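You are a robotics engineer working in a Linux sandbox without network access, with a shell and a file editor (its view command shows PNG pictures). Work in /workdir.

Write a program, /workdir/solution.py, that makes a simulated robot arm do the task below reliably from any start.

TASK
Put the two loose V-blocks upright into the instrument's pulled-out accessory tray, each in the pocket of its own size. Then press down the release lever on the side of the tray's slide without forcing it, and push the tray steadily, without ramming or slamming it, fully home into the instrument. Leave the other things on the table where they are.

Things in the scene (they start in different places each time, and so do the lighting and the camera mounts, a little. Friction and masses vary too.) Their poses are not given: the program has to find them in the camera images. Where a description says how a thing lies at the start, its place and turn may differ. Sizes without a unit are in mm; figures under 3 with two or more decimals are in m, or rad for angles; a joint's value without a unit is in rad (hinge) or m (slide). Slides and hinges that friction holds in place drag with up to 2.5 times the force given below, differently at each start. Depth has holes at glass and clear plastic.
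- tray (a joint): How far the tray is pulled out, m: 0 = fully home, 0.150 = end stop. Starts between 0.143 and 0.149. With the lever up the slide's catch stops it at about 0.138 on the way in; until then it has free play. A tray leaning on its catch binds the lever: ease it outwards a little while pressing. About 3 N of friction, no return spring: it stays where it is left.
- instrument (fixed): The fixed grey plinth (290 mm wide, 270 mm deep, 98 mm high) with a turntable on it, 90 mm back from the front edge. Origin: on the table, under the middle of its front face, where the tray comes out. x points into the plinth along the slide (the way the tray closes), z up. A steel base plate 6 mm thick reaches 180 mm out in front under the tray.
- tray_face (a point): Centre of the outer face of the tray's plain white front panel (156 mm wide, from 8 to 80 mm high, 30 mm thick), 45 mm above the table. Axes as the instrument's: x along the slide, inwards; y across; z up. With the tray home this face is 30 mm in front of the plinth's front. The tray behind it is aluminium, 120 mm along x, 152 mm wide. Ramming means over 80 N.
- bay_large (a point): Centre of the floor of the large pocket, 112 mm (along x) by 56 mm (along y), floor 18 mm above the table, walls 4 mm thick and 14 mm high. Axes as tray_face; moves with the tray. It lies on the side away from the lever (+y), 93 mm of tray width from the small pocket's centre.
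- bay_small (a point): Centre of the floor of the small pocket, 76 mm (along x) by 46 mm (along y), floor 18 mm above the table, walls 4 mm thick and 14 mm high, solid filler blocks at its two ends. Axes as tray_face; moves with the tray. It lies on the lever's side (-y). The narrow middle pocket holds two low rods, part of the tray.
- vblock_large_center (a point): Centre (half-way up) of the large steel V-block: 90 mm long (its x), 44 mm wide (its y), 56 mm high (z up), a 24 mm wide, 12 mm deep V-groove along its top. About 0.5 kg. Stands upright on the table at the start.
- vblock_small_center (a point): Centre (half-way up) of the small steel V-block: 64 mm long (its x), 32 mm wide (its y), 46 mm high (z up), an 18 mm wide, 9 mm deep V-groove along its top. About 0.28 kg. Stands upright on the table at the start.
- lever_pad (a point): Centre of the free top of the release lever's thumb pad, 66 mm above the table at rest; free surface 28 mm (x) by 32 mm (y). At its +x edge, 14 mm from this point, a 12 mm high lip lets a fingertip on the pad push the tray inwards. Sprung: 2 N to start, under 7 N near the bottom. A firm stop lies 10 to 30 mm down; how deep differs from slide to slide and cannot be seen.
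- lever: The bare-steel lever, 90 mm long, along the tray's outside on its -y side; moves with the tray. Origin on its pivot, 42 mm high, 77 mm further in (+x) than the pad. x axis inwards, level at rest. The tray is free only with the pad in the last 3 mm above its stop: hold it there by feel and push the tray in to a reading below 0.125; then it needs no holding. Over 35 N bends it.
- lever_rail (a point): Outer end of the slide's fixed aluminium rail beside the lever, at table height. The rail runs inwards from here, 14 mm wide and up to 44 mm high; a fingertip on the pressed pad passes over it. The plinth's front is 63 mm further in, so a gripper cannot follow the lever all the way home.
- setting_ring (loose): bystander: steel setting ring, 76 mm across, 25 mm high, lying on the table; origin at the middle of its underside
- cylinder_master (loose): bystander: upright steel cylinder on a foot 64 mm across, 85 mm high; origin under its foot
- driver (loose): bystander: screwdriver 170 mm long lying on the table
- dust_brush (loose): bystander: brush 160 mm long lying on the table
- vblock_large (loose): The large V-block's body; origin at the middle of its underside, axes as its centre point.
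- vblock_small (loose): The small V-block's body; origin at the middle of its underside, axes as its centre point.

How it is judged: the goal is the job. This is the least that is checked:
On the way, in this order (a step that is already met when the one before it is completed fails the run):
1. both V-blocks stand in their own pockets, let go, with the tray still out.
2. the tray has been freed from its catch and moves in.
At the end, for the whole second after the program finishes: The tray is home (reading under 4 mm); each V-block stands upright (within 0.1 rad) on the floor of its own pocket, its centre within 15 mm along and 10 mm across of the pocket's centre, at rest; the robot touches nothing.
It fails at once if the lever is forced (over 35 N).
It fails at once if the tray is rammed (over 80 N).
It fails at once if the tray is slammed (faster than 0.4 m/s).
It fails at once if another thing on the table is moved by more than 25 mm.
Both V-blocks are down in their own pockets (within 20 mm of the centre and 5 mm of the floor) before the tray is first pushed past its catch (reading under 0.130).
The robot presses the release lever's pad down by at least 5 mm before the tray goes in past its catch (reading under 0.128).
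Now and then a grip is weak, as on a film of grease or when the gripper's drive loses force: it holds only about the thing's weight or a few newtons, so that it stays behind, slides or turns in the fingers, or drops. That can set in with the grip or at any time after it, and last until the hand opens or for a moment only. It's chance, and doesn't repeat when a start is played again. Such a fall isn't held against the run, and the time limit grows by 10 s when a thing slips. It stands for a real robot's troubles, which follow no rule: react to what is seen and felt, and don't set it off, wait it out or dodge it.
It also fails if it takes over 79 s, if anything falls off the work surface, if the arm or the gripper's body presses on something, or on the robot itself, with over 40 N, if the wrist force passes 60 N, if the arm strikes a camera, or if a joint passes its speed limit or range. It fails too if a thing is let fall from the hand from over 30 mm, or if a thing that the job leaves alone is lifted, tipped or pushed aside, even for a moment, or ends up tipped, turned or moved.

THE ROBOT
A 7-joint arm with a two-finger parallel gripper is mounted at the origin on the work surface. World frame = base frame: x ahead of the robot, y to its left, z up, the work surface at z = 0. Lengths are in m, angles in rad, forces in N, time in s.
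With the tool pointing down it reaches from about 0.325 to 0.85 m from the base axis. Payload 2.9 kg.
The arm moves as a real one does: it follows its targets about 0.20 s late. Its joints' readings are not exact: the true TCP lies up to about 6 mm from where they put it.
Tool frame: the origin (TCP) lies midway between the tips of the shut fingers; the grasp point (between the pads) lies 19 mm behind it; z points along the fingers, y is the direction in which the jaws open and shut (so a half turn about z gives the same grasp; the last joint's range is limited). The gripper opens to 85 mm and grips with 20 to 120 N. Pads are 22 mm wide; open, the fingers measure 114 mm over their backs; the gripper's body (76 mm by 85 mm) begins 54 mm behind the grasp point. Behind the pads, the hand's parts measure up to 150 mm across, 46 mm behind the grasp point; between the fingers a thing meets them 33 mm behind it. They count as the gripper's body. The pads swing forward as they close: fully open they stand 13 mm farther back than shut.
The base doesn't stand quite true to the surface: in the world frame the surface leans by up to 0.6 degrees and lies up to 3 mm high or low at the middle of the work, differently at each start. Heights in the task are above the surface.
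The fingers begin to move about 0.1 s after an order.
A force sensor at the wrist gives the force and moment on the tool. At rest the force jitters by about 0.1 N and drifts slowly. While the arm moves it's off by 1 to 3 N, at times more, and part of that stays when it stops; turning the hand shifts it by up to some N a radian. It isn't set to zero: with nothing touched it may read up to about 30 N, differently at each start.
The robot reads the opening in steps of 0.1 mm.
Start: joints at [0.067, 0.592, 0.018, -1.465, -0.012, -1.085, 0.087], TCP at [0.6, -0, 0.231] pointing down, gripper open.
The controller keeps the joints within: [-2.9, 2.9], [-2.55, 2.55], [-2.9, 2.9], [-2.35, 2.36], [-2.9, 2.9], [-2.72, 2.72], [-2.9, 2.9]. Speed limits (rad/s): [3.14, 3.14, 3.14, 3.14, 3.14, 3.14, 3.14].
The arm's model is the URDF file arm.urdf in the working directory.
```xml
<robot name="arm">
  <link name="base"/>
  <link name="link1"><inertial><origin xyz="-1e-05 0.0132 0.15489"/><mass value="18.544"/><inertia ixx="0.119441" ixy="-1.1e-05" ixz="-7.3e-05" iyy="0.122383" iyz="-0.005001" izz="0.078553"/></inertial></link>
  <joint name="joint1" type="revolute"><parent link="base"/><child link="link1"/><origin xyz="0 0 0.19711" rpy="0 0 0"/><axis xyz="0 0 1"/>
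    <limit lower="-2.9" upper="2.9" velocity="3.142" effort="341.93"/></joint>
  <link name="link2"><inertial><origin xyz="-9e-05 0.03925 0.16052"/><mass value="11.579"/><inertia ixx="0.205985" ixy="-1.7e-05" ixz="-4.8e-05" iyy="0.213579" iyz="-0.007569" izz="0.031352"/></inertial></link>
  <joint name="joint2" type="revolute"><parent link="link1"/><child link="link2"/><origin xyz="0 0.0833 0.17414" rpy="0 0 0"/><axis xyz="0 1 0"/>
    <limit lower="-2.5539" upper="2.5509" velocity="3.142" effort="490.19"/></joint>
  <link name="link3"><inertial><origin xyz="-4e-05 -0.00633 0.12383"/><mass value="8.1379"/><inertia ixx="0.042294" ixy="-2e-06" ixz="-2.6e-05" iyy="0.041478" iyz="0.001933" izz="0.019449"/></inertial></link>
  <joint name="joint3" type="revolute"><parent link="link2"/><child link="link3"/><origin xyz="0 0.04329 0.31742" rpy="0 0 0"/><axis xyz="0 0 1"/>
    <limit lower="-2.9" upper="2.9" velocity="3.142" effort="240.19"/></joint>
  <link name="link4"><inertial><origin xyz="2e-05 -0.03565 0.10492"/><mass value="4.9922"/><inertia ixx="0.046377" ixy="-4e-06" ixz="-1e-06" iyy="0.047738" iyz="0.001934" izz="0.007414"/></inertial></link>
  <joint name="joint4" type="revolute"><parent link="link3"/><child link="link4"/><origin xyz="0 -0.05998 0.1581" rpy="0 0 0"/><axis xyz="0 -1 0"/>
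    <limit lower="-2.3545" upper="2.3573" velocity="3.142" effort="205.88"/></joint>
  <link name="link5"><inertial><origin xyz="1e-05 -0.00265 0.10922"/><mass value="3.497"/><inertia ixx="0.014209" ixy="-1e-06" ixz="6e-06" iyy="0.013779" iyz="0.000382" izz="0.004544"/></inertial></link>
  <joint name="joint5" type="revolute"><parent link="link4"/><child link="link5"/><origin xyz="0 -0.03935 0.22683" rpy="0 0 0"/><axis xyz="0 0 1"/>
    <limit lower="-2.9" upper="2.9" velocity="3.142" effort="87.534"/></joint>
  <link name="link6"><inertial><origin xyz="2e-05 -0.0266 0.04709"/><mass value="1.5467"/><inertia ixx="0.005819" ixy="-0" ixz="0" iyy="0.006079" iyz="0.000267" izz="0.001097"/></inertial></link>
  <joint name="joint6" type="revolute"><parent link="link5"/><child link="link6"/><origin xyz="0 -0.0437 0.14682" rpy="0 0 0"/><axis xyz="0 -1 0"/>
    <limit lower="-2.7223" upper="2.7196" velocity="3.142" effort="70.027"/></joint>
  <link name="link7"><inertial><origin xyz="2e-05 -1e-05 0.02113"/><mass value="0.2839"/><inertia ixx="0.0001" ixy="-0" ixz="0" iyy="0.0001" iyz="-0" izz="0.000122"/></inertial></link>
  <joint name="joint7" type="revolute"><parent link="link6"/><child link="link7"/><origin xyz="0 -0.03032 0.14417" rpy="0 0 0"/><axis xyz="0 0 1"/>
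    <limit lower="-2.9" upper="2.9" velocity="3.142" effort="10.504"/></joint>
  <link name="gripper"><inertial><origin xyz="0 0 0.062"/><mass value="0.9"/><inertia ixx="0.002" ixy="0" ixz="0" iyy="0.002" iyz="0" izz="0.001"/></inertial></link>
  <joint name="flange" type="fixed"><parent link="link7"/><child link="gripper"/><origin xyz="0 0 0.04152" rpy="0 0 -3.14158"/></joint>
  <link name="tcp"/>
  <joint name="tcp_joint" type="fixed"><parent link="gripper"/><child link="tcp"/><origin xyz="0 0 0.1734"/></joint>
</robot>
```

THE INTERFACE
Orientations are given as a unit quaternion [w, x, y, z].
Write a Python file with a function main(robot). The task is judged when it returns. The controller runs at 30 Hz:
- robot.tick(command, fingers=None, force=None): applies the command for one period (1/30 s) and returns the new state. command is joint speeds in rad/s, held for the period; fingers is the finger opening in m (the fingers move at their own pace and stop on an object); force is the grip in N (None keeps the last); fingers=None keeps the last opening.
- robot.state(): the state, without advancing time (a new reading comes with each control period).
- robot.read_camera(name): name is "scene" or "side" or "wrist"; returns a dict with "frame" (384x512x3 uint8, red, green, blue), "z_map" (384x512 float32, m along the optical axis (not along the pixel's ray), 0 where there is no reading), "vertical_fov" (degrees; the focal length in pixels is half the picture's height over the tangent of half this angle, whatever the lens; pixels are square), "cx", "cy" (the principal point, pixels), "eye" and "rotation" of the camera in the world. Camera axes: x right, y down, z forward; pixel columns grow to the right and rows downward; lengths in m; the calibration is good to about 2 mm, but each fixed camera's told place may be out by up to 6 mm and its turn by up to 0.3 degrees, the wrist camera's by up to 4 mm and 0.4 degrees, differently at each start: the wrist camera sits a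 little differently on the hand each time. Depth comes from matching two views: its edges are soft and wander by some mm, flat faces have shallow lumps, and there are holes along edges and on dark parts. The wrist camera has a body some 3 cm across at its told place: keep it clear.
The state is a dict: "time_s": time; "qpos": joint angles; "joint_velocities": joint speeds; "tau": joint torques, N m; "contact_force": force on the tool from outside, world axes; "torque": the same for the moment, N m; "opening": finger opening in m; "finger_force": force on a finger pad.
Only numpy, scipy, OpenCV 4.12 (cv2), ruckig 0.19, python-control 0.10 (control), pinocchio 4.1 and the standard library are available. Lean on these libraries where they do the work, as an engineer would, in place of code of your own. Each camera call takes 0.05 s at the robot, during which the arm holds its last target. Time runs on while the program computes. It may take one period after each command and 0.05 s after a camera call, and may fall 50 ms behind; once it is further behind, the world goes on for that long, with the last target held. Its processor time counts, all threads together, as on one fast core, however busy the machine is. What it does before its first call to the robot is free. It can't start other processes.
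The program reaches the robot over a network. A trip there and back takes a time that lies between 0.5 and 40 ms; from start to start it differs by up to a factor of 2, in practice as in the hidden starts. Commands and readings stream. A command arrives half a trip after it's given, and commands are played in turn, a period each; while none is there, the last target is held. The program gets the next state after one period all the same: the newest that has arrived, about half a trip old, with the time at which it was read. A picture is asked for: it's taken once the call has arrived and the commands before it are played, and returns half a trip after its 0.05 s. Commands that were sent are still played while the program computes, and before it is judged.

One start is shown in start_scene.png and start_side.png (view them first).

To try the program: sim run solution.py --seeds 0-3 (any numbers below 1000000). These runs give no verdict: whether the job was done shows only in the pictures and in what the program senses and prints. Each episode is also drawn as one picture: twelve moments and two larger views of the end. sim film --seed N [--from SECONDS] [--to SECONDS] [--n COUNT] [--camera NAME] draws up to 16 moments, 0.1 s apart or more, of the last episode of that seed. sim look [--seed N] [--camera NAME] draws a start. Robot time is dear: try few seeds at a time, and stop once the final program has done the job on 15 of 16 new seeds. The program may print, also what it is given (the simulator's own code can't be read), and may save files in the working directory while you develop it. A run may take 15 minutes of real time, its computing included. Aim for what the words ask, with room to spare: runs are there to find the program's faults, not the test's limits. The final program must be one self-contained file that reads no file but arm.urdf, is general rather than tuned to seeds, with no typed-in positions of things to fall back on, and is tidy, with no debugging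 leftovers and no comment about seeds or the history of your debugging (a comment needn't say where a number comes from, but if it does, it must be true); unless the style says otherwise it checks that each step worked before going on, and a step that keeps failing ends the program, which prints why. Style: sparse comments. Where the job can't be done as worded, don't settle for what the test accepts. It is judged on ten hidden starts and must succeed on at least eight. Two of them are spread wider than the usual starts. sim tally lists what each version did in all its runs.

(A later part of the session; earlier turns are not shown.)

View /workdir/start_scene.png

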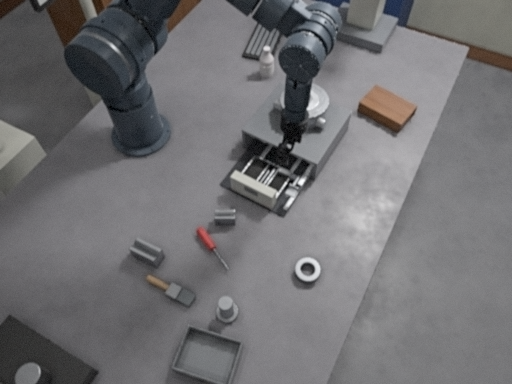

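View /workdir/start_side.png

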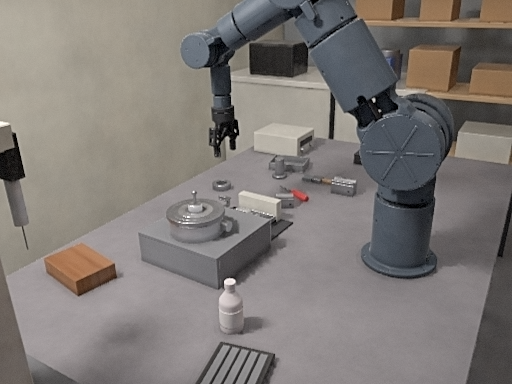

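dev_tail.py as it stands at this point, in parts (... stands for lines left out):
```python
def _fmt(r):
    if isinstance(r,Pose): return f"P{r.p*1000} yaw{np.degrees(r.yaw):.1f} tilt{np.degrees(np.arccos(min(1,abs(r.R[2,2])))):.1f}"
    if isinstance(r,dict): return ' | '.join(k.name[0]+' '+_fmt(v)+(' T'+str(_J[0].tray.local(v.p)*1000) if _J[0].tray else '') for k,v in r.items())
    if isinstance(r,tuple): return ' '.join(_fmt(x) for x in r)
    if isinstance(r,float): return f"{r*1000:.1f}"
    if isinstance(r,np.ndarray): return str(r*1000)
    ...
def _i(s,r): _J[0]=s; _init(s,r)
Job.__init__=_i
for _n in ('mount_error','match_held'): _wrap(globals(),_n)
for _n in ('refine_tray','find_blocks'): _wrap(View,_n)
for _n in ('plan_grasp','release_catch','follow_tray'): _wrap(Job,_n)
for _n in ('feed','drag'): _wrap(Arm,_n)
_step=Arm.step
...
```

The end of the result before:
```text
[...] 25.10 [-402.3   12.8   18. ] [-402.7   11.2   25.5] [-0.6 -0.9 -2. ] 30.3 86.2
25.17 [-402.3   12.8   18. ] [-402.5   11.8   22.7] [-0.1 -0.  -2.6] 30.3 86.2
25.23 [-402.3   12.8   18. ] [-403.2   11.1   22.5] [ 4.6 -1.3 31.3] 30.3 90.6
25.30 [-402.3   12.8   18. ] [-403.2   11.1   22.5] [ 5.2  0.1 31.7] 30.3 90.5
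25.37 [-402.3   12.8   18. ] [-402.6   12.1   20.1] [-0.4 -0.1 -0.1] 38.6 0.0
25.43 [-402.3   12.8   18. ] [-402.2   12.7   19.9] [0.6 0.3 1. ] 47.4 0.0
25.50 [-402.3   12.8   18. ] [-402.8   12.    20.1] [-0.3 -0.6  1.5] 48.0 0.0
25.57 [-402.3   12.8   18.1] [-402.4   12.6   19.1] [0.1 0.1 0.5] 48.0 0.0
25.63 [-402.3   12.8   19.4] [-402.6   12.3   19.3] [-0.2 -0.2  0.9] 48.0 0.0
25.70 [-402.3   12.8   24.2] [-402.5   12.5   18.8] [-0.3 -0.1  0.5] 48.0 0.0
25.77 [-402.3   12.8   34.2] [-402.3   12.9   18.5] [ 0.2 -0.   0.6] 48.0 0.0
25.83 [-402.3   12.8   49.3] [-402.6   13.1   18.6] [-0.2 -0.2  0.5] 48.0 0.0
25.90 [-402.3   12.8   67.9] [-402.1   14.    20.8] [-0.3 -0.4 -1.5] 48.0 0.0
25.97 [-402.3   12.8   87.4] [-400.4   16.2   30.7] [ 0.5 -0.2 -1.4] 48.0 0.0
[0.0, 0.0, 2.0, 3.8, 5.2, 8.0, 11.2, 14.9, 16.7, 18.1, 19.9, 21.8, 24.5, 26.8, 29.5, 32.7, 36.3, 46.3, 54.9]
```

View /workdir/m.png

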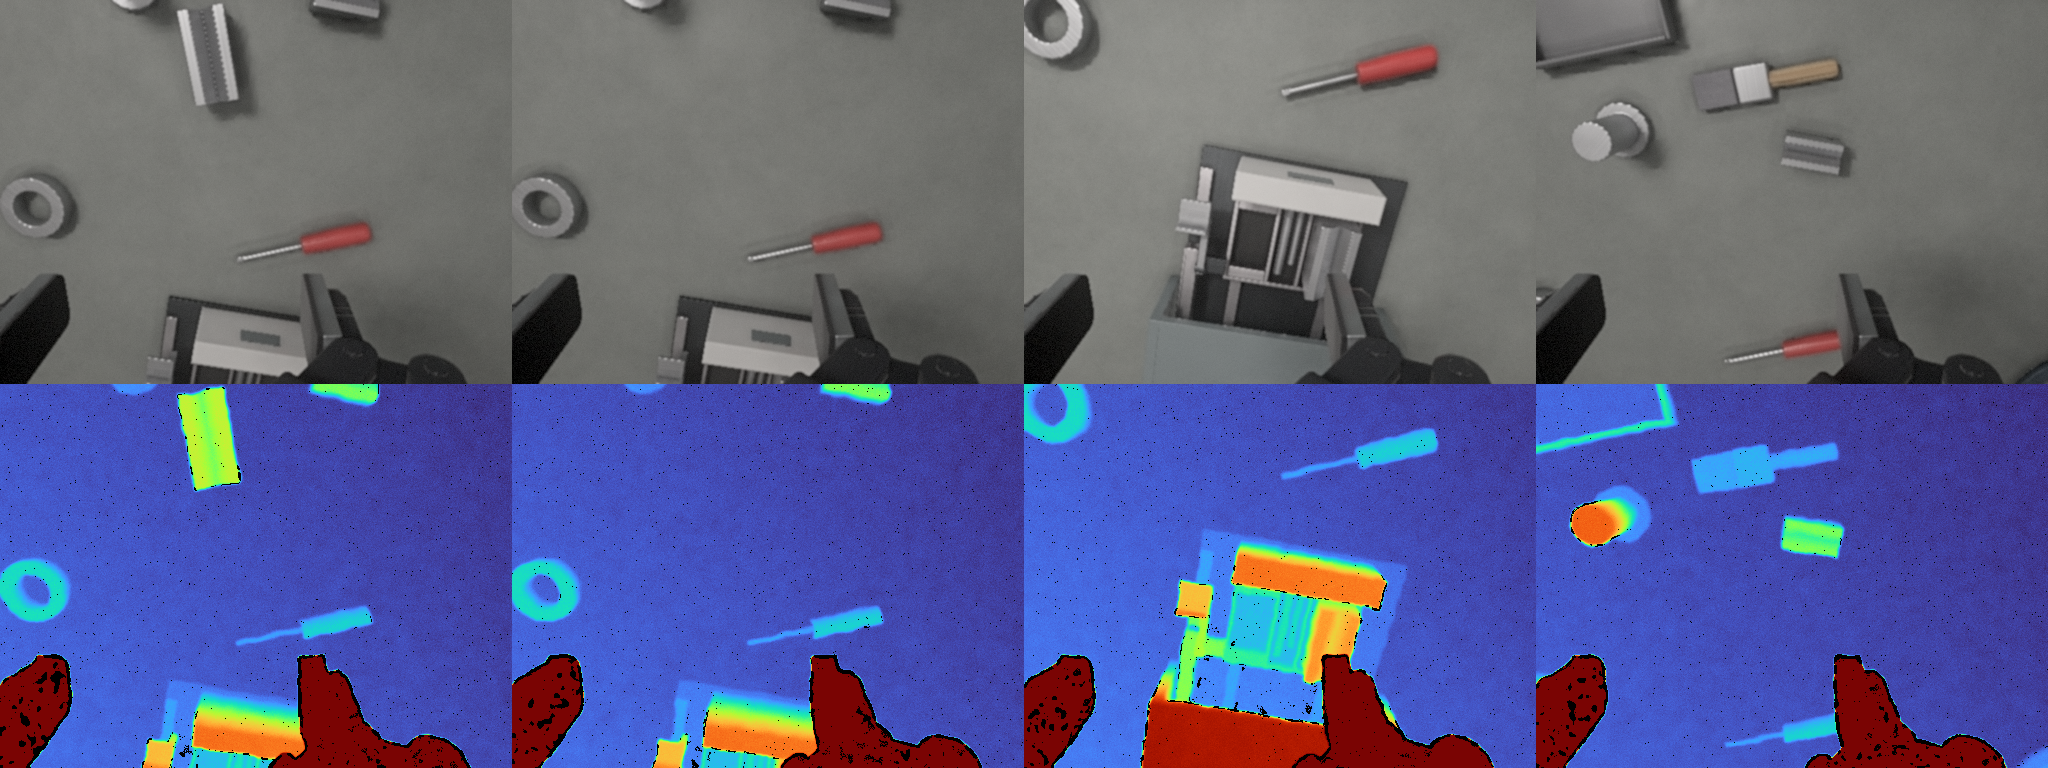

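```bash
cd /workdir; cat > solution.py <<'E'
"""Load two V-blocks into the instrument's tray, release its catch and push it home."""
from collections import deque
from dataclasses import dataclass
from itertools import product

import cv2
import numpy as np
import pinocchio as pin
from ruckig import InputParameter, Ruckig, RuckigError, Trajectory
from scipy.optimize import least_squares
from scipy.spatial.transform import Rotation

DT = 1 / 30
X, Y, UP = np.eye(3)
START_JOINTS = np.array([0.067, 0.592, 0.018, -1.465, -0.012, -1.085, 0.087])
MAX_OPENING = 0.085
GRIP_FORCE = 80.0
FINGER_HALF_WIDTH = 0.011
TRAVEL_HEIGHT = 0.135
CARRY_HEIGHT = 0.102
SURVEY_HEIGHT = 0.36
SURVEY = [(0.50, -0.33), (0.54, -0.14), (0.40, -0.46), (0.68, -0.32), (0.55, 0.08), (0.38, -0.15)]

# Tray frame: origin on the table under the middle of the face, x inwards.
TRAY_BOXES = np.array([  # x0, x1, y0, y1, z0, z1
    [0, 30, -78, 78, 8, 80],
    [30, 150, -76, 76, 12, 18],
    [30, 150, -76, -72, 12, 32], [30, 150, -26, -22, 12, 32],
    [30, 150, 12, 16, 12, 32], [30, 150, 72, 76, 12, 32],
    [30, 34, -76, 76, 12, 32], [146, 150, -76, 76, 12, 32],
    [30, 56, -76, -22, 12, 32], [132, 150, -76, -22, 12, 32],
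    [45, 77, -131, -99, 61, 66], [73, 77, -131, -99, 61, 78],
    [50, 140, -107, -100, 36, 48], [120, 140, -100, -76, 20, 42]]) / 1000
PANEL_THICKNESS = 0.030
POCKET_FLOOR = 0.018
PAD = np.array([0.059, -0.115, 0.066])
LEVER_HOLD = 14.0
START_READING = 0.146
RELEASED_READING = 0.110


@dataclass(frozen=True)
class Block:
    name: str
    size: tuple
    groove: float
    pocket: tuple
    grip_depth: float

    def distance(self, p):
        """Signed distance of points given about the block's centre."""
        half = np.array(self.size) / 2
        groove = (p[:, 2] - half[2] + self.groove - np.abs(p[:, 1])) / np.sqrt(2)
        return np.maximum(box_distance(p, half), groove)

    def reach(self, direction):
        """Half the block's extent along a direction given in its own axes."""
        return np.abs(direction) @ self.size / 2


BLOCKS = (Block("large block", (0.090, 0.044, 0.056), 0.012, (0.090, 0.044), 0.034),
          Block("small block", (0.064, 0.032, 0.046), 0.009, (0.094, -0.049), 0.026))


class Failure(Exception):
    pass


# ---------------------------------------------------------------- geometry

@dataclass
class Pose:
    p: np.ndarray
    R: np.ndarray

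    def local(self, points):
        return (points - self.p) @ self.R

    def world(self, points):
        return np.asarray(points) @ self.R.T + self.p

    @property
    def yaw(self):
        return np.arctan2(self.R[1, 0], self.R[0, 0])


def wrap(angle, period=2 * np.pi):
    return (angle + period / 2) % period - period / 2


def turn(axis, angle):
    return pin.exp3(axis * angle)


def hand_rotation(yaw, pitch):
    return turn(UP, yaw) @ turn(Y, pitch) @ np.diag([1.0, -1.0, -1.0])


def pad_setback(opening):
    """How far the fingertips stand behind the TCP."""
    return 0.013 * (opening / MAX_OPENING) ** 2.5


def box_distance(p, half):
    q = np.abs(p) - half
    return np.linalg.norm(np.maximum(q, 0), axis=-1) + np.minimum(q.max(axis=-1), 0)


def tray_distance(p):
    low, high = TRAY_BOXES[:, ::2], TRAY_BOXES[:, 1::2]
    return box_distance(p[:, None] - (low + high) / 2, (high - low) / 2).min(axis=1)


def within(p, low, high):
    return np.all((p > low) & (p < high), axis=-1)


def thin(points, count):
    if len(points) <= count:
        return points
    return points[np.random.default_rng(0).choice(len(points), count, replace=False)]


def fit(distance, points, start, free):
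    """Fit a shape to points, varying the chosen ones of its x, y, z, roll, pitch, yaw."""
    def pose(v):
        step = np.zeros(6)
        step[free] = v
        return Pose(start.world(step[:3]), start.R @ pin.exp3(step[3:] * 25))

    v = least_squares(lambda v: distance(pose(v).local(points)), np.zeros(len(free)),
                      loss="cauchy", f_scale=0.0015, x_scale=0.005, ftol=1e-3, max_nfev=25).x
    return pose(v)


def hand_clearance(points, tool, opening):
    """About how far the points, and the table, stay from the fingers, body and camera."""
    p = tool.local(points)
    inner, tip = opening / 2, -pad_setback(opening)
    parts = np.array([  # x0, x1, |y|0, |y|1, front
        [-0.011, 0.011, inner, inner + 0.008, tip], [-0.008, 0.008, inner, inner + 0.0145, tip - 0.005],
        [-0.020, 0.020, -1, inner + 0.033, tip - 0.040], [-0.038, 0.038, -1, 0.075, -0.070],
        [0.0, 0.100, -1, 0.042, -0.123]])
    x, y, z = p[:, :1], np.abs(p[:, 1:2]), p[:, 2:]
    gaps = np.stack([parts[:, 0] - x, x - parts[:, 1], parts[:, 2] - y, y - parts[:, 3], z - parts[:, 4]])
    corners = np.r_[parts[:, [0, 3, 4]], parts[:, [1, 3, 4]]]
    nearest = np.partition(np.r_[gaps.max(axis=0).min(axis=1), np.ones(3)], 2)[2]
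    return min(nearest, tool.world(corners)[:, 2].min() - 0.003)


# -------------------------------------------------------------- perception

def camera_points(shot, max_slope=4.5):
    """A depth picture's points in the camera frame, without those smeared across edges."""
    z = shot["z_map"]
    focal = len(z) / 2 / np.tan(np.radians(shot["vertical_fov"]) / 2)
    filled = np.where(z > 0, z, cv2.medianBlur(z, 3))
    slope = cv2.magnitude(cv2.Sobel(filled, -1, 1, 0), cv2.Sobel(filled, -1, 0, 1)) / 8
    v, u = np.nonzero((z > 0) & (slope * focal < max_slope * z))
    rays = np.c_[(u - shot["cx"]) / focal, (v - shot["cy"]) / focal, np.ones(len(u))]
    return rays * z[v, u, None]


def camera_pose(shot):
    return Pose(np.array(shot["eye"]), Rotation.from_quat(np.roll(shot["rotation"], -1)).as_matrix())


def mount_error(p, opening):
    """The wrist camera's offset in the tool frame, from where it sees the open pads."""
    pads = p[within(p, [-0.016, -0.056, -0.060], [0.018, 0.056, -0.015])]
    inner = pads[within(pads, [-0.009, -1, -0.044], [-0.002, 1, -0.022]), 1]
    if min((inner < 0).sum(), (inner > 0).sum()) < 10:
        print("the pads are hard to see: using the wrist camera's told place")
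        return np.zeros(3)
    y = (np.median(inner[inner < 0]) + np.median(inner[inner > 0])) / 2
    depth = np.abs(pads[:, 1] - y) - opening / 2
    pads = pads[(depth > 0.0015) & (depth < 0.0045)]
    x = np.median(pads[(pads[:, 2] > -0.044) & (pads[:, 0] > 0.003), 0])
    z = np.median(pads[within(pads, [x - 0.012, -1, -1], [x - 0.002, 1, -0.045]), 2])
    error = np.array([x - FINGER_HALF_WIDTH, y, z + 0.0375 + pad_setback(opening)])
    return np.clip(np.nan_to_num(error), -0.006, 0.006)


def clusters(points, cell=0.002):
    """Split points into patches that hang together as seen from above."""
    if len(points) < 50:
        return
    index = ((points[:, :2] - points[:, :2].min(axis=0)) / cell).astype(int) + 3
    grid = np.zeros(index.max(axis=0) + 4, np.uint8)
    grid[index[:, 0], index[:, 1]] = 1
    kernel = np.ones((3, 3), np.uint8)
    grid = cv2.morphologyEx(cv2.morphologyEx(grid, cv2.MORPH_CLOSE, kernel), cv2.MORPH_OPEN, kernel)
    count, labels, stats, _ = cv2.connectedComponentsWithStats(grid, connectivity=4)
    labels = cv2.dilate(labels.astype(np.uint16), kernel)[index[:, 0], index[:, 1]]
    for label in range(1, count):
        if stats[label, cv2.CC_STAT_AREA] * cell ** 2 > 5e-4:
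            yield points[labels == label]


def footprint(points):
    """Centre, length, width and heading of the smallest rectangle around the points."""
    centre, (a, b), angle = cv2.minAreaRect((points[:, :2] * 1000).astype(np.float32))
    heading = np.radians(angle) + (np.pi / 2 if b > a else 0)
    return np.array(centre) / 1000, max(a, b) / 1000, min(a, b) / 1000, heading


def match_block(block, patch):
    """How badly the block fits a patch of points at best, and its centre's pose then."""
    centre, length, width, heading = footprint(patch)
    size = np.array(block.size)
    best = (np.inf, None)
    if not (0.8 * size[2] < length < 1.3 * size[0] and 0.7 * size[1] < width < 1.5 * size[2]):
        return best
    p = thin(patch, 300)
    top = np.percentile(p[:, 2], 85)
    stances = [turn(X, k * np.pi / 4) for k in (0, 2, -2, 4, 1, -1, 3, -3)] * (length > 0.82 * size[0])
    stances += [turn(UP, k * np.pi) @ turn(Y, np.pi / 2) for k in (0, 1)]
    for stance in stances:
        start = Pose(np.r_[centre, top - block.reach(stance[2])], turn(UP, heading) @ stance)
        pose = fit(block.distance, p, start, list(range(6)))
        local = pose.local(p)
        error = np.minimum(np.abs(block.distance(local)), 0.006).mean()
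        covered = np.sort(np.ptp(local, axis=0) / size)[1] > 0.85
        if error < min(best[0], 0.0014) and covered and pose.p[2] - block.reach(pose.R[2]) > -0.005:
            best = (error, pose)
        if best[0] < 0.0007 and best[1].R[2, 2] > 0.95:
            break
    return best


def match_held(block, jaw, tool_points, expected):
    """The held block's pose in the tool frame, or None if it is not between the pads."""
    half = block.size[jaw] / 2 - 0.001
    p = tool_points[within(tool_points, [-0.07, -half, -0.05], [0.075, half, 0.06])]
    p = thin(p[block.distance(expected.local(p)) < 0.02], 400)
    if len(p) < 200:
        return None
    pose = fit(block.distance, p, expected, [(jaw + 1) % 3, (jaw + 2) % 3, jaw + 3])
    return pose if np.median(np.abs(block.distance(pose.local(p)))) < 0.0012 else None


class View:
    """A wrist picture as points whose z is the height above the table."""

    def __init__(self, tool_points, tool, tray):
        hand = within(tool_points, [-0.045, -0.09, -1], [0.045, 0.09, 0.006])
        self.points = tool.world(tool_points[~hand])
        self.plane = self.find_table(tray)
        self.points[:, 2] -= self.ground(self.points)
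        self.raised = self.points[self.points[:, 2] > 0.010]

    def find_table(self, tray):
        p = thin(self.points[np.abs(self.points[:, 2]) < 0.022], 3000)
        if tray is not None:
            p = p[~within(tray.local(p), [-0.01, -0.14, -1], [0.5, 0.14, 1])]
        if len(p) < 50:
            raise Failure("the table is not in view")
        A = np.c_[p[:, :2], np.ones(len(p))]
        triples = np.random.default_rng(0).integers(len(p), size=(80, 3))
        planes = (np.linalg.pinv(A[triples]) @ p[triples, 2][..., None])[..., 0]
        support = (np.abs(planes @ A.T - p[:, 2]) < 0.0012).sum(axis=1)
        plane = planes[np.argmax(support * (np.hypot(planes[:, 0], planes[:, 1]) < 0.04))]
        for _ in range(2):
            near = np.abs(A @ plane - p[:, 2]) < 0.002
            plane = np.linalg.lstsq(A[near], p[near, 2], rcond=None)[0]
        return plane

    def ground(self, p):
        return p[..., :2] @ self.plane[:2] + self.plane[2]

    def find_tray(self):
        for patch in clusters(self.raised[np.abs(self.raised[:, 2] - 0.080) < 0.004]):
            centre, length, width, heading = footprint(patch)
            if not (0.145 < length < 0.168 and 0.022 < width < 0.042):
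                continue
            sides = [turn(UP, heading + side * np.pi / 2) for side in (1, -1)]
            starts = [Pose(np.r_[centre, 0] - R[:, 0] * PANEL_THICKNESS / 2, R) for R in sides]
            behind = [within(s.local(self.raised), [0.04, -0.07, 0], [0.14, 0.07, 0.04]).sum() for s in starts]
            if max(behind) > 1500 + 2 * min(behind):
                return self.refine_tray(starts[np.argmax(behind)])
        return None

    def refine_tray(self, tray):
        p = self.raised[self.raised[:, 2] > 0.021]
        p = thin(p[within(tray.local(p), [-0.015, -0.14, 0], [0.16, 0.09, 0.085])], 4000)
        p = p[tray_distance(tray.local(p)) < 0.006]
        if len(p) < 200:
            return None
        # Only points near an edge tell where the tray is.
        shifts = 0.006 * np.array([[1, 1, 0], [-1, -1, 0], [1, -1, 0], [-1, 1, 0]])
        rim = np.max([np.abs(tray_distance(tray.local(p) + s)) for s in shifts], axis=0) > 0.002
        return fit(tray_distance, thin(p[rim], 700), tray, [0, 1, 5])

    def slide_tray(self, tray):
        """The tray's pose after it has moved along its slide."""
        p = tray.local(self.raised)
        panel = p[within(p, [-0.02, -0.07, 0.077], [0.19, 0.07, 0.083]), 0]
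        if len(panel) < 200:
            raise Failure("lost sight of the tray")
        bins = np.arange(-0.02, 0.22, 0.001)
        density = np.convolve(np.histogram(panel, bins)[0], np.ones(30), "valid")
        panel = panel[np.abs(panel - bins[np.argmax(density)] - 0.015) < 0.020]
        return Pose(tray.world((np.percentile(panel, 2) - 0.001) * X), tray.R)

    def slide_reading(self, tray):
        """How far the tray is out: the gap between its panel and the plinth."""
        p = tray.local(self.raised)
        top = p[within(p, [0.0, -0.12, 0.094], [0.22, 0.12, 0.102]), 0]
        if len(top) < 200:
            raise Failure("the plinth is not in view")
        return np.partition(top, 60)[60] - PANEL_THICKNESS

    def loose_points(self, tray):
        p = self.raised[(self.raised[:, 2] > 0.027) & (self.raised[:, 2] < 0.15)]
        if tray is None:
            return p
        local = tray.local(p)
        keep = ~(within(local, [0.165, -0.155, 0], [0.47, 0.155, 0.2])
                 | within(local, [0.04, -0.135, 0], [0.18, -0.075, 0.052]))
        near = keep & within(local, [-0.01, -0.14, 0], [0.16, 0.085, 0.087])
        keep[near] = tray_distance(local[near]) > 0.004
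        return p[keep]

    def find_blocks(self, tray, known):
        """Poses of the blocks in view; where they were last seen helps to part touching ones."""
        found = {}

        def claim(patch):
            for block in (b for b in BLOCKS if b not in found):
                if (pose := match_block(block, patch)[1]) is not None:
                    found[block] = pose
                    return True
            return False

        for patch in clusters(self.loose_points(tray)):
            if claim(patch):
                continue
            for block, pose in known.items():
                own = block.distance(pose.local(patch)) < 0.003
                if 0.15 < own.mean() < 0.85:
                    for part in (*clusters(patch[own]), *clusters(patch[~own])):
                        claim(part)
        return found


class HeightMap:
    """The latest height seen at each place of the table."""
    CELL = 0.005
    CORNER = np.array([0.1, -0.7])

    def __init__(self):
        self.heights = np.full((180, 250), -1.0)
        self.places = (np.indices(self.heights.shape).transpose(1, 2, 0) + 0.5) * self.CELL + self.CORNER

    def update(self, view):
        p = view.points[::2]
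        index = np.floor((p[:, :2] - self.CORNER) / self.CELL).astype(int)
        inside = within(index, -1, self.heights.shape)
        seen = np.full(self.heights.shape, -1.0)
        np.maximum.at(seen, tuple(index[inside].T), p[inside, 2])
        self.heights = np.where(seen > -1, seen, self.heights)

    def obstacles(self, around, radius):
        near = (self.heights > 0.010) & (np.linalg.norm(self.places - around[:2], axis=-1) < radius)
        return np.c_[self.places[near], self.heights[near]]

    def free_spot(self, near):
        """A place within easy reach that was seen to have bare table all around it."""
        bare = cv2.medianBlur((np.abs(self.heights) < 0.0045).astype(np.uint8), 3)
        room = cv2.distanceTransform(bare, cv2.DIST_L2, 3) * self.CELL
        reach = np.linalg.norm(self.places, axis=-1)
        score = np.minimum(room, 0.11) - 0.12 * np.linalg.norm(self.places - near[:2], axis=-1)
        score[(room < 0.06) | (reach < 0.45) | (reach > 0.70)] = -np.inf
        if not np.isfinite(score.max()):
            raise Failure("no free place on the table to stand a block up")
        return np.r_[self.places[np.unravel_index(np.argmax(score), score.shape)], 0]


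# ------------------------------------------------------------------ motion

def progress(speed, acceleration):
    """A smooth run from 0 to 1, one value per period."""
    order, path = InputParameter(1), Trajectory(1)
    order.current_position, order.target_position = [0.0], [1.0]
    order.max_velocity, order.max_acceleration = [speed], [acceleration]
    # Ruckig can fail right on the border between two shapes of profile.
    for sharpness in (6.7, 6.3, 5.9):
        order.max_jerk = [sharpness * acceleration]
        try:
            Ruckig(1).calculate(order, path)
        except RuckigError:
            continue
        return [path.at_time(t)[0][0] for t in np.arange(DT, path.duration + DT, DT)]
    raise Failure("could not plan a move")


class Arm:
    """Cartesian control of the TCP; a target is x, y, z, yaw, pitch."""

    def __init__(self, robot):
        self.model = pin.buildModelFromUrdf("arm.urdf")
        self.data = self.model.createData()
        self.frame = self.model.getFrameId("tcp")
        self.robot = robot
        self.state = robot.state()
        # The arm may sag at first, so its reading is not the target that the controller holds.
        reading = np.array(self.state["qpos"])
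        self.q = START_JOINTS if np.abs(reading - START_JOINTS).max() < 0.04 else reading
        start = self.forward(self.q)
        self.target = np.r_[start.p, start.yaw, 0.0]
        self.opening = MAX_OPENING
        self.forces = deque([np.array(self.state["contact_force"])], maxlen=4)
        self.zero = self.forces[0]

    def forward(self, q):
        pin.framesForwardKinematics(self.model, self.data, q)
        placement = self.data.oMf[self.frame]
        return Pose(placement.translation.copy(), placement.rotation.copy())

    def inverse(self, target, q):
        rotation = hand_rotation(*target[3:])
        for _ in range(3):
            now = self.forward(q)
            J = pin.computeFrameJacobian(self.model, self.data, q, self.frame, pin.LOCAL_WORLD_ALIGNED)
            error = np.r_[target[:3] - now.p, pin.log3(rotation @ now.R.T)]
            posture = -0.01 * q * [0, 0, 1, 0, 0.3, 0, 0]
            q = q + posture + J.T @ np.linalg.solve(J @ J.T + 1e-5 * np.eye(6), error - J @ posture)
        return q

    def can_visit(self, *targets):
        """Whether the joints get through these targets smoothly and within their ranges."""
        q, last = self.q, self.target
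        for target in targets:
            steps = int(np.abs((target - last) / [0.012, 0.012, 0.012, 0.05, 0.03]).max()) + 1
            for between in np.linspace(last, target, steps + 1)[1:]:
                q, before = self.inverse(between, q), q
                if np.abs(q - before).max() > 0.09 or np.any(np.abs(q) > self.model.upperPositionLimit - 0.12):
                    return False
            last = target
        return True

    @property
    def tool(self):
        return self.forward(np.array(self.state["qpos"]))

    @property
    def force(self):
        return self.forces[-1] - self.zero

    def tare(self):
        self.zero = np.mean(self.forces, axis=0)

    def step(self, target):
        speed = (self.inverse(target, self.q) - self.q) / DT
        speed /= max(1.0, np.abs(speed).max() / 2.5)
        self.state = self.robot.tick(speed, fingers=self.opening, force=GRIP_FORCE)
        self.q = self.q + speed * DT
        self.target = np.array(target)
        self.forces.append(np.array(self.state["contact_force"]))

    def shift(self, offset):
        self.step(self.target + np.r_[offset, 0, 0])

    def halt(self, direction):
        """Take back the travel along a direction that the arm has not yet made."""
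        self.shift(((self.tool.p - self.target[:3]) @ direction) * direction)

    def wait(self, seconds):
        for _ in range(round(seconds / DT)):
            self.step(self.target)

    def move(self, position, yaw=None, pitch=None, speed=0.45, stop=None):
        """Straight move; brakes and returns False as soon as stop() holds."""
        start = self.target
        way = np.r_[position, start[3] if yaw is None else yaw, start[4] if pitch is None else pitch] - start
        sizes = np.array([np.linalg.norm(way[:3]), abs(way[3]), abs(way[4])]) + 1e-9
        if sizes.max() < 1e-5:
            return True
        for share in progress(min([speed, 1.6, 0.9] / sizes), min([1.3, 5.0, 3.0] / sizes)):
            last = self.target
            self.step(start + share * way)
            if stop is not None and stop():
                pace = self.target - last
                for fade in (0.75, 0.5, 0.25):
                    self.step(self.target + fade * pace)
                return False
        return True

    def rise(self, z, **options):
        return self.move([*self.target[:2], max(z, self.target[2])], **options)

    def feed(self, goal, direction, fast, slow, slow_zone, limit, stop=None, rubbing=False):
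        """Move along a direction to the goal, feeling ahead; True if it was stopped early.

        In free air it is steered onto the line; while rubbing it yields to side forces.
        """
        speed = 0.0
        while (left := (goal - self.target[:3]) @ direction) > 1e-5:
            allowed = np.sqrt(slow ** 2 + 2 * 0.25 * max(left - slow_zone, 0))
            speed = min(speed + 0.5 * DT, fast, allowed)
            aside = 0.0002 * self.force if rubbing else 2.0 * np.clip(goal - self.tool.p, -0.003, 0.003)
            aside -= (aside @ direction) * direction
            self.shift(min(speed * DT, left) * direction + aside * DT)
            if -self.force @ direction > limit or (stop is not None and stop()):
                self.halt(direction)
                return True
        return False

    def drag(self, direction, distance, hold, limit):
        """Move level while bearing down with a steady force; False if the way is blocked."""
        start, speed = self.target[:3], -0.010
        while (self.target[:3] - start) @ direction < distance:
            speed = min(speed + 0.06 * DT, 0.016)
            sink = np.clip(0.0004 * (hold - self.force[2]), -0.010, 0.004)
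            self.shift((max(speed, 0) * direction - sink * UP) * DT)
            if -self.force @ direction > limit:
                self.halt(direction)
                return False
        self.wait(0.2)
        return True

    def set_fingers(self, opening):
        """Order an opening, wait until the fingers have stopped, and return where."""
        self.opening = min(opening, MAX_OPENING)
        seen = []
        while len(seen) < 45 and (len(seen) < 8 or np.ptp(seen[-3:]) > 0.0004):
            self.step(self.target)
            seen.append(self.state["opening"])
        return seen[-1]


# -------------------------------------------------------------------- task

@dataclass
class Grasp:
    block: Block
    jaw: int  # the block's axis along which the fingers close
    up: np.ndarray  # the block's axis that is to point up when it is put down
    target: np.ndarray
    opening: float
    held: Pose  # the block in the tool frame
    for_pocket: bool

    @property
    def width(self):
        return self.block.size[self.jaw]

    def standing_at(self, place, yaw):
        """The target that stands the held block on a place."""
        up = self.held.R @ self.up
        pitch = -np.arctan2(up[0], -up[2])
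        pitch *= abs(pitch) > 0.02
        centre = place + self.block.reach(self.up) * UP
        return np.r_[centre - hand_rotation(yaw, pitch) @ self.held.p, yaw, pitch]


class Job:
    def __init__(self, robot):
        self.arm = Arm(robot)
        self.tray = None
        self.tray_ground = 0.0
        self.sighted = {}
        self.map = HeightMap()
        self.viewpoints = deque(SURVEY)
        shot = robot.read_camera("wrist")
        told, tool = camera_pose(shot), self.arm.tool
        self.mount = Pose(tool.local(told.p), tool.R.T @ told.R)
        self.mount_error = mount_error(self.mount.world(camera_points(shot, 15)), self.arm.state["opening"])

    def picture(self):
        """What the wrist camera sees, in the tool frame, and where the tool was."""
        shot = self.arm.robot.read_camera("wrist")
        told = camera_pose(shot)
        rotation = told.R @ self.mount.R.T
        tool = Pose(told.p - rotation @ self.mount.p, rotation)
        return self.mount.world(camera_points(shot)) - self.mount_error, tool

    def look_from(self, position, yaw):
        self.arm.rise(TRAVEL_HEIGHT)
        self.arm.opening = MAX_OPENING
        self.arm.move(position, yaw, 0.0)
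        self.arm.wait(0.35)
        return View(*self.picture(), self.tray)

    def take_in(self, view):
        """Note the obstacles and blocks in a view, and return those blocks."""
        self.tray = self.tray or view.find_tray()
        self.map.update(view)
        seen = view.find_blocks(self.tray, self.sighted)
        self.sighted.update(seen)
        return seen

    def search(self, name, found):
        for _ in range(len(self.viewpoints)):
            if found():
                return
            self.take_in(self.look_from([*self.viewpoints[0], SURVEY_HEIGHT], -np.pi / 2))
            self.viewpoints.rotate(-1)
        if not found():
            raise Failure(f"could not find the {name}")

    @property
    def tray_yaw(self):
        """The hand's yaw at the tray: the camera is on the side away from the plinth."""
        return wrap(self.tray.yaw + np.pi)

    def at_tray(self, x, y, height):
        return self.tray.world([x, y, height + self.tray_ground])

    def inspect_tray(self):
        view = self.look_from(self.at_tray(0.125, -0.030, 0.17), self.tray_yaw)
        tray = view.refine_tray(view.slide_tray(self.tray))
        if tray is None:
            raise Failure("lost sight of the tray")
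        self.tray, self.tray_ground = tray, view.ground(tray.world([0.07, -0.02, 0]))
        return self.take_in(view)

    def seated(self, block, pose):
        off = self.tray.local(pose.p) - [*block.pocket, POCKET_FLOOR + block.size[2] / 2]
        return pose.R[2, 2] > np.cos(0.07) and bool(np.all(np.abs(off) < [0.013, 0.009, 0.004]))

    def hand_yaws(self, heading, place):
        """The yaws along a heading that the wrist can reach, the nearest to the tray's first."""
        bearing = np.arctan2(place[1], place[0])
        yaws = [bearing + wrap(heading + k * np.pi - bearing) for k in (0, 1)]
        return sorted((y for y in yaws if abs(y - bearing) < 2.65), key=lambda y: abs(y - self.tray_yaw))

    def look_at(self, block):
        """A close view of the block from above."""
        for _ in range(2):
            self.search(block.name, lambda: block in self.sighted)
            pose = self.sighted[block]
            heading = pose.yaw if abs(pose.R[2, 0]) < 0.7 else np.arctan2(pose.R[1, 2], pose.R[0, 2])
            height = max(TRAVEL_HEIGHT, pose.p[2] + block.reach(pose.R[2]) + 0.075)
            view = self.look_from([*pose.p[:2], height], self.hand_yaws(heading, pose.p)[0])
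            if block in self.take_in(view):
                return self.sighted[block], view
            del self.sighted[block]
        raise Failure(f"cannot make out the {block.name} from close by")

    @staticmethod
    def manoeuvres(block, pose):
        """Ways to take the block, best first: jaw axis, up axis, share of its lean that the hand takes."""
        level = [j for j in (1, 0, 2) if abs(pose.R[2, j]) < 0.72 and block.size[j] < MAX_OPENING - 0.01]
        if 1 in level and pose.R[2, 2] > 0.68:
            yield 1, UP, 1.0
            yield 1, UP, 0.0
        elif level:
            for jaw in level:
                if jaw != 2 and pose.R[2, 2] > -0.3:
                    yield jaw, UP, 0.5
            for sign in (1, -1):
                yield level[-1], sign * X, 0.5
        highest = np.argmax(np.abs(pose.R[2]))
        for jaw in level:
            if jaw != highest:
                yield jaw, np.eye(3)[highest] * np.sign(pose.R[2, highest]), 0.0

    def grasp_options(self, block, pose, jaw, up, share, yaw):
        """Grasps at one yaw, each with its shortfall from the ideal one, the least first."""
        aim = turn(UP, -yaw) @ pose.R @ up
        lean = np.arctan2(aim[0], aim[2])
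        pitch = share * lean * (abs(lean) > 0.06)
        rotation = hand_rotation(yaw, pitch)
        for_pocket = jaw == 1 and up[2] == 1 and abs(lean - pitch) < 0.25
        # Closing the fingers squares the block to them.
        R = rotation.T @ pose.R
        squared = Rotation.align_vectors([Y * np.sign(R[1, jaw])], [R[:, jaw]])[0].as_matrix() @ R
        depth = block.grip_depth if share != 0.5 else 0.040
        span = 2 * block.reach(R[1])
        options = product((0.009, 0.006, 0.004), (0, 0.008, -0.008, 0.016, -0.016), (0, 0.006, 0.012))
        for gap, along, back in sorted(options, key=lambda o: 0.009 - o[0] + 0.2 * abs(o[1]) + 0.25 * o[2]):
            z = block.reach(squared[2]) - depth + back - pad_setback(block.size[jaw])
            held = Pose(np.array([along, 0, z]), squared)
            target = np.r_[pose.p - rotation @ held.p, yaw, pitch]
            yield Grasp(block, jaw, up, target, min(span + 2 * gap, MAX_OPENING), held, for_pocket)

    def plan_grasp(self, block, pose, view):
        near = view.raised[np.linalg.norm(view.raised[:, :2] - pose.p[:2], axis=1) < 0.10]
        mapped = self.map.obstacles(pose.p, 0.25)
        others = np.r_[thin(near[block.distance(pose.local(near)) > 0.005], 1500),
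                       thin(mapped[np.linalg.norm(mapped[:, :2] - pose.p[:2], axis=1) > 0.075], 800)]
        for margin, (jaw, up, share) in product((0.004, 0.0015), self.manoeuvres(block, pose)):
            heading = np.arctan2(pose.R[1, jaw], pose.R[0, jaw]) + np.pi / 2
            for yaw in self.hand_yaws(heading, pose.p):
                for grasp in self.grasp_options(block, pose, jaw, up, share, yaw):
                    tool = Pose(grasp.target[:3], hand_rotation(*grasp.target[3:]))
                    if hand_clearance(others, tool, grasp.opening) > margin:
                        if self.arm.can_visit(grasp.target + [0, 0, 0.06, 0, 0], grasp.target):
                            return grasp
                        break
        raise Failure(f"no room for the fingers beside the {block.name}")

    def dropped(self, grasp):
        return self.arm.state["opening"] < grasp.width - 0.006

    def loosened(self, grasp):
        return self.dropped(grasp) or self.arm.state["finger_force"] < 0.6 * GRIP_FORCE

    def check_hold(self, grasp):
        """Look at the block in the hand; how far it has slid since the last look."""
        held = match_held(grasp.block, grasp.jaw, self.picture()[0], grasp.held)
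        if held is None or self.dropped(grasp):
            return np.inf
        slid, grasp.held = held.p[2] - grasp.held.p[2], held
        return slid

    def set_down(self, grasp, goal):
        """Lower the block by feel to about the goal and let go."""
        arm = self.arm
        lowest = goal - 0.006 * UP
        arm.tare()
        if not self.loosened(grasp):
            touched = arm.feed(lowest, -UP, 0.03, 0.008, 0.010, 4.5, stop=lambda: self.loosened(grasp))
        else:
            touched = True
        if touched and arm.force[2] < 4.5:
            arm.feed(lowest, -UP, 0.014, 0.008, 0.010, 4.5, stop=lambda: self.dropped(grasp))
        arm.shift(0.0008 * UP)
        arm.set_fingers(grasp.width + 0.016)

    def pick(self, block):
        """Grip the block and lift it to carrying height; None if it did not come along."""
        arm = self.arm
        pose, view = self.look_at(block)
        grasp = self.plan_grasp(block, pose, view)
        self.ground = view.ground
        goal = grasp.target[:3] + view.ground(pose.p) * UP
        top = pose.p[2] + block.reach(pose.R[2]) + view.ground(pose.p)
        arm.opening = grasp.opening
        if abs(grasp.target[3] - arm.target[3]) > 0.15 or abs(grasp.target[4]) > 0.15:
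            arm.move([*goal[:2], arm.target[2]], *grasp.target[3:])
        arm.move([*goal[:2], top + 0.014], *grasp.target[3:])
        arm.wait(0.2)
        arm.tare()
        if arm.feed(goal, -UP, 0.06, 0.02, 0.0, 9.0):
            print(f"the fingers touched something beside the {block.name}")
            return None
        arm.wait(0.1)
        if abs(arm.set_fingers(0.0) - grasp.width) > 0.005:
            print(f"the fingers did not close on the faces of the {block.name}")
            arm.set_fingers(grasp.opening)
            return None
        gripped = arm.target[:3]
        clear = CARRY_HEIGHT + view.ground(pose.p) + goal[2] - (top - 2 * block.reach(pose.R[2]))
        for height, lag in ((gripped[2] + 0.012, 0.25), (clear, 0.0)):
            firm = arm.rise(height, stop=lambda: self.loosened(grasp))
            arm.wait(lag * firm)
            if not firm or self.check_hold(grasp) > 0.006 or self.loosened(grasp):
                break
        else:
            del self.sighted[block]
            return grasp
        print(f"the {block.name} slips: putting it back to grip it anew")
        soft = min(arm.target[2], gripped[2] + 0.025)
        arm.move([*gripped[:2], soft], stop=lambda: self.dropped(grasp))
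        arm.wait(0.2)
        self.set_down(grasp, gripped)
        return None

    def deliver(self, grasp, place, yaw, hover):
        """Carry the block over a place and stand it there; False if it fell on the way."""
        arm = self.arm
        goal = grasp.standing_at(place, yaw)
        high = max(arm.target[2], goal[2] - place[2] + self.tray_ground + CARRY_HEIGHT)
        arm.rise(high)
        watch = dict(speed=0.38, stop=lambda: self.dropped(grasp))
        if arm.move([*goal[:2], high], *goal[3:], **watch) and arm.move(goal[:3] + hover * UP, **watch):
            arm.wait(0.3)
        if self.check_hold(grasp) == np.inf:
            print(f"the {grasp.block.name} fell from the hand")
            self.viewpoints.appendleft(tuple(arm.target[:2]))
            return False
        goal = grasp.standing_at(place, yaw)
        if abs(goal[4] - arm.target[4]) > 0.02 or np.linalg.norm(goal[:2] - arm.target[:2]) > 0.002:
            arm.move([*goal[:2], arm.target[2]], pitch=np.clip(goal[4], -0.9, 0.9))
            arm.wait(0.25)
        self.set_down(grasp, goal[:3])
        return True

    def stand_up(self, grasp):
        """Put a fallen block on a free part of the table, a step nearer to upright."""
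        arm = self.arm
        place = self.map.free_spot(arm.target)
        others = self.map.obstacles(place, 0.25)
        for yaw in arm.target[3] + np.array([0, 1, -1, 2, -2, 3, -3, 4, -4]) * np.pi / 4:
            goal = grasp.standing_at(place, yaw)
            above = np.r_[goal[:2], arm.target[2], goal[3:]]
            room = hand_clearance(others, Pose(goal[:3], hand_rotation(*goal[3:])), grasp.width + 0.016)
            if room > 0.002 and arm.can_visit(above, goal, above, np.r_[above[:3], -np.pi / 2, 0]):
                break
        else:
            raise Failure(f"no way to stand the {grasp.block.name} up")
        if self.deliver(grasp, place + self.ground(place) * UP, yaw, 0.015):
            centre = place + grasp.block.reach(grasp.up) * UP
            self.sighted[grasp.block] = Pose(centre, hand_rotation(*goal[3:]) @ grasp.held.R)

    def load(self):
        seen = self.inspect_tray()
        tries = dict.fromkeys(BLOCKS, 0)
        while todo := [b for b in BLOCKS if b not in seen or not self.seated(b, seen[b])]:
            block = todo[0]
            tries[block] += 1
            if tries[block] > 7:
                raise Failure(f"the {block.name} keeps ending up outside its pocket")
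            grasp = self.pick(block)
            if grasp is not None and grasp.for_pocket:
                self.deliver(grasp, self.at_tray(*block.pocket, POCKET_FLOOR), self.tray_yaw, 0.028)
                seen = self.inspect_tray()
            elif grasp is not None:
                self.stand_up(grasp)

    def go_above(self, point, height):
        self.arm.opening = 0.0
        self.arm.move([*point[:2], TRAVEL_HEIGHT], self.tray_yaw, 0.0)
        self.arm.move(point + height * UP)
        self.arm.wait(0.3)
        self.arm.tare()

    def release_catch(self, reading):
        """Press the lever to its stop and draw the tray past the catch."""
        arm, inward = self.arm, self.tray.R[:, 0]
        top = self.at_tray(*(PAD - 0.003 * X))
        self.go_above(top, 0.018)
        if arm.feed(top, -UP, 0.03, 0.010, 0.002, 9.0):
            print("the fingers met something above the lever's pad")
            return
        # Going down and a little outwards follows the pad's arc and keeps the tray off its catch.
        slant = -(UP + 0.2 * inward) / np.hypot(1, 0.2)
        end = top + (reading - RELEASED_READING) * inward
        for _ in range(3):
            bottom = arm.target[:3] + (arm.target[2] - top[2] + 0.042) * slant
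            if not arm.feed(bottom, slant, 0.008, 0.008, 0.0, 10.0, rubbing=True):
                print("the lever's stop was not felt")
                break
            arm.shift(-0.0012 * UP)
            at_stop = top[2] - arm.tool.p[2] > 0.007
            if at_stop and arm.drag(inward, (end - arm.target[:3]) @ inward, LEVER_HOLD, 19.0):
                break
            print("the lever binds: easing the tray outwards")
            arm.drag(-inward, 0.005, LEVER_HOLD, 12.0)
        arm.move(np.r_[arm.tool.p[:2], top[2] + 0.005] - 0.002 * inward, speed=0.08)

    def push_home(self, reading):
        arm, inward = self.arm, self.tray.R[:, 0]
        gap = 0.012
        start = self.at_tray(-FINGER_HALF_WIDTH - gap, 0, 0.055)
        self.go_above(start, 0.04)
        if arm.feed(start, -UP, 0.06, 0.03, 0.0, 9.0):
            print("the fingers met something in front of the tray")
            return
        home = start + (gap + reading) * inward
        if not arm.feed(start + (gap + min(reading, 0.006)) * inward, inward, 0.025, 0.02, 0.0, 18.0, rubbing=True):
            arm.feed(home + 0.012 * inward, inward, 0.05, 0.010, 0.016, 16.0, rubbing=True)
        arm.wait(0.15)
        arm.move(arm.target[:3] - 0.015 * inward)

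    def slide_until(self, action, reading, goal, trouble):
        """Repeat an action on the tray until it is seen to be in far enough."""
        for _ in range(3):
            action(reading)
            view = self.look_from(self.at_tray(0.12, -0.022, 0.19), self.tray_yaw)
            self.tray = view.slide_tray(self.tray)
            reading = view.slide_reading(self.tray)
            if reading < goal:
                return reading
        raise Failure(f"{trouble}: the tray is still {reading * 1000:.0f} mm out")

    def run(self):
        self.take_in(View(*self.picture(), None))
        self.search("tray", lambda: self.tray is not None)
        self.load()
        reading = self.slide_until(self.release_catch, START_READING, 0.124, "the catch does not let go")
        self.slide_until(self.push_home, reading, 0.003, "pushing does not get it home")


def main(robot):
    try:
        Job(robot).run()
        print("done: both blocks are in their pockets and the tray is home")
    except Failure as failure:
        print("stopped:", failure)
E
python3 - <<'E'
d=open('/workdir/dev_tail.py').read()
d=d.replace("('plan_grasp','release_catch','follow_tray')","('plan_grasp','release_catch')").replace("('refine_tray','find_blocks')","('refine_tray','find_blocks','slide_reading')")
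d=d.replace("    if isinstance(r,tuple)","    if isinstance(r,Grasp): return f'jaw{r.jaw} up{r.up} tgt{r.target[:3]*1000}{np.degrees(r.target[3:])} open{r.opening*1000:.0f} held{r.held.p*1000} pocket={r.for_pocket}'\n    if isinstance(r,tuple)")
open('/workdir/dev_tail.py','w').write(d)
E
sh go.sh 7,11,16,17 > out.txt; grep -v -E "refine_tray|mount_error|feed: False|release_catch" out.txt
```

```text
seed 7: stopped at 0.10 s: the program stopped with an error, or used up its computing time (0.1 s)
  peaks (forces smoothed over 0.04 s; joint_speed as a share of its limit): {'wrist_N': 0.29, 'joint_speed': 0.0}
  printed:
    Traceback (most recent call last):
      File "/workdir/dev.py", line 920, in main
        try: _main(robot)
             ~~~~~^^^^^^^
      File "/workdir/dev.py", line 879, in main
        Job(robot).run()
        ~~~~~~~~~~~~~~^^
      File "/workdir/dev.py", line 870, in run
        self.take_in(View(*self.picture(), None))
        ~~~~~~~~~~~~^^^^^^^^^^^^^^^^^^^^^^^^^^^^^
      File "/workdir/dev.py", line 589, in take_in
        seen = view.find_blocks(self.tray, self.sighted)
      File "/workdir/dev.py", line 899, in g
        r=f(*a,**k); t=_J[0].arm.state['time_s']; _ev.append((t,n))
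      File "/workdir/dev.py", line 336, in find_blocks
        if claim(patch):
           ~~~~~^^^^^^^
      File "/workdir/dev.py", line 330, in claim
        if (pose := match_block(block, patch)[1]) is not None:
                    ~~~~~~~~~~~^^^^^^^^^^^^^^
      File "/workdir/dev.py", line 216, in match_block
        stances = [turn(X, k * np.pi / 4) for k in (0, 2, -2, 4, 1, -1, 3, -3)] * (length > 0.82 * size[0])
                  ~~~~~~~~~~~~~~~~~~~~~~~~~~~~~~~~~~~~~~~~~~~~~~~~~~~~~~~~~~~~~~^~~~~~~~~~~~~~~~~~~~~~~~~~~
    TypeError: can't multiply sequence by non-int of type 'numpy.bool'
    
    During handling of the above exception, another exception occurred:
    
    Traceback (most recent call last):
      File "/workdir/dev.py", line 923, in main
        L=np.array(_log); gr=(L[:,12]>.025)&(L[:,12]<.047)
                              ~^^^^^^
    IndexError: too many indices for array: array is 1-dimensional, but 2 were indexed
seed 11: stopped at 0.10 s: the program stopped with an error, or used up its computing time (0.1 s)
  peaks (forces smoothed over 0.04 s; joint_speed as a share of its limit): {'wrist_N': 0.13, 'joint_speed': 0.0}
  printed:
    Traceback (most recent call last):
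      File "/workdir/dev.py", line 920, in main
        try: _main(robot)
             ~~~~~^^^^^^^
      File "/workdir/dev.py", line 879, in main
        Job(robot).run()
        ~~~~~~~~~~~~~~^^
      File "/workdir/dev.py", line 870, in run
        self.take_in(View(*self.picture(), None))
        ~~~~~~~~~~~~^^^^^^^^^^^^^^^^^^^^^^^^^^^^^
      File "/workdir/dev.py", line 589, in take_in
        seen = view.find_blocks(self.tray, self.sighted)
      File "/workdir/dev.py", line 899, in g
        r=f(*a,**k); t=_J[0].arm.state['time_s']; _ev.append((t,n))
      File "/workdir/dev.py", line 336, in find_blocks
        if claim(patch):
           ~~~~~^^^^^^^
      File "/workdir/dev.py", line 330, in claim
        if (pose := match_block(block, patch)[1]) is not None:
                    ~~~~~~~~~~~^^^^^^^^^^^^^^
      File "/workdir/dev.py", line 216, in match_block
        stances = [turn(X, k * np.pi / 4) for k in (0, 2, -2, 4, 1, -1, 3, -3)] * (length > 0.82 * size[0])
                  ~~~~~~~~~~~~~~~~~~~~~~~~~~~~~~~~~~~~~~~~~~~~~~~~~~~~~~~~~~~~~~^~~~~~~~~~~~~~~~~~~~~~~~~~~
    TypeError: can't multiply sequence by non-int of type 'numpy.bool'
    
    During handling of the above exception, another exception occurred:
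    
    Traceback (most recent call last):
      File "/workdir/dev.py", line 923, in main
        L=np.array(_log); gr=(L[:,12]>.025)&(L[:,12]<.047)
                              ~^^^^^^
    IndexError: too many indices for array: array is 1-dimensional, but 2 were indexed
seed 16: stopped at 0.10 s: the program stopped with an error, or used up its computing time (0.1 s)
  peaks (forces smoothed over 0.04 s; joint_speed as a share of its limit): {'wrist_N': 0.12, 'joint_speed': 0.0}
  printed:
    Traceback (most recent call last):
      File "/workdir/dev.py", line 920, in main
        try: _main(robot)
             ~~~~~^^^^^^^
      File "/workdir/dev.py", line 879, in main
        Job(robot).run()
        ~~~~~~~~~~~~~~^^
      File "/workdir/dev.py", line 870, in run
        self.take_in(View(*self.picture(), None))
        ~~~~~~~~~~~~^^^^^^^^^^^^^^^^^^^^^^^^^^^^^
      File "/workdir/dev.py", line 589, in take_in
        seen = view.find_blocks(self.tray, self.sighted)
      File "/workdir/dev.py", line 899, in g
        r=f(*a,**k); t=_J[0].arm.state['time_s']; _ev.append((t,n))
      File "/workdir/dev.py", line 336, in find_blocks
        if claim(patch):
           ~~~~~^^^^^^^
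      File "/workdir/dev.py", line 330, in claim
        if (pose := match_block(block, patch)[1]) is not None:
                    ~~~~~~~~~~~^^^^^^^^^^^^^^
      File "/workdir/dev.py", line 216, in match_block
        stances = [turn(X, k * np.pi / 4) for k in (0, 2, -2, 4, 1, -1, 3, -3)] * (length > 0.82 * size[0])
                  ~~~~~~~~~~~~~~~~~~~~~~~~~~~~~~~~~~~~~~~~~~~~~~~~~~~~~~~~~~~~~~^~~~~~~~~~~~~~~~~~~~~~~~~~~
    TypeError: can't multiply sequence by non-int of type 'numpy.bool'
    
    During handling of the above exception, another exception occurred:
    
    Traceback (most recent call last):
      File "/workdir/dev.py", line 923, in main
        L=np.array(_log); gr=(L[:,12]>.025)&(L[:,12]<.047)
                              ~^^^^^^
    IndexError: too many indices for array: array is 1-dimensional, but 2 were indexed
seed 17: stopped at 0.10 s: the program stopped with an error, or used up its computing time (0.1 s)
  peaks (forces smoothed over 0.04 s; joint_speed as a share of its limit): {'wrist_N': 0.3, 'joint_speed': 0.0}
  printed:
    Traceback (most recent call last):
      File "/workdir/dev.py", line 920, in main
        try: _main(robot)
             ~~~~~^^^^^^^
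      File "/workdir/dev.py", line 879, in main
        Job(robot).run()
        ~~~~~~~~~~~~~~^^
      File "/workdir/dev.py", line 870, in run
        self.take_in(View(*self.picture(), None))
        ~~~~~~~~~~~~^^^^^^^^^^^^^^^^^^^^^^^^^^^^^
      File "/workdir/dev.py", line 589, in take_in
        seen = view.find_blocks(self.tray, self.sighted)
      File "/workdir/dev.py", line 899, in g
        r=f(*a,**k); t=_J[0].arm.state['time_s']; _ev.append((t,n))
      File "/workdir/dev.py", line 336, in find_blocks
        if claim(patch):
           ~~~~~^^^^^^^
      File "/workdir/dev.py", line 330, in claim
        if (pose := match_block(block, patch)[1]) is not None:
                    ~~~~~~~~~~~^^^^^^^^^^^^^^
      File "/workdir/dev.py", line 216, in match_block
        stances = [turn(X, k * np.pi / 4) for k in (0, 2, -2, 4, 1, -1, 3, -3)] * (length > 0.82 * size[0])
                  ~~~~~~~~~~~~~~~~~~~~~~~~~~~~~~~~~~~~~~~~~~~~~~~~~~~~~~~~~~~~~~^~~~~~~~~~~~~~~~~~~~~~~~~~~
    TypeError: can't multiply sequence by non-int of type 'numpy.bool'
    
    During handling of the above exception, another exception occurred:
    
    Traceback (most recent call last):
      File "/workdir/dev.py", line 923, in main
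        L=np.array(_log); gr=(L[:,12]>.025)&(L[:,12]<.047)
                              ~^^^^^^
    IndexError: too many indices for array: array is 1-dimensional, but 2 were indexed
4 run
```

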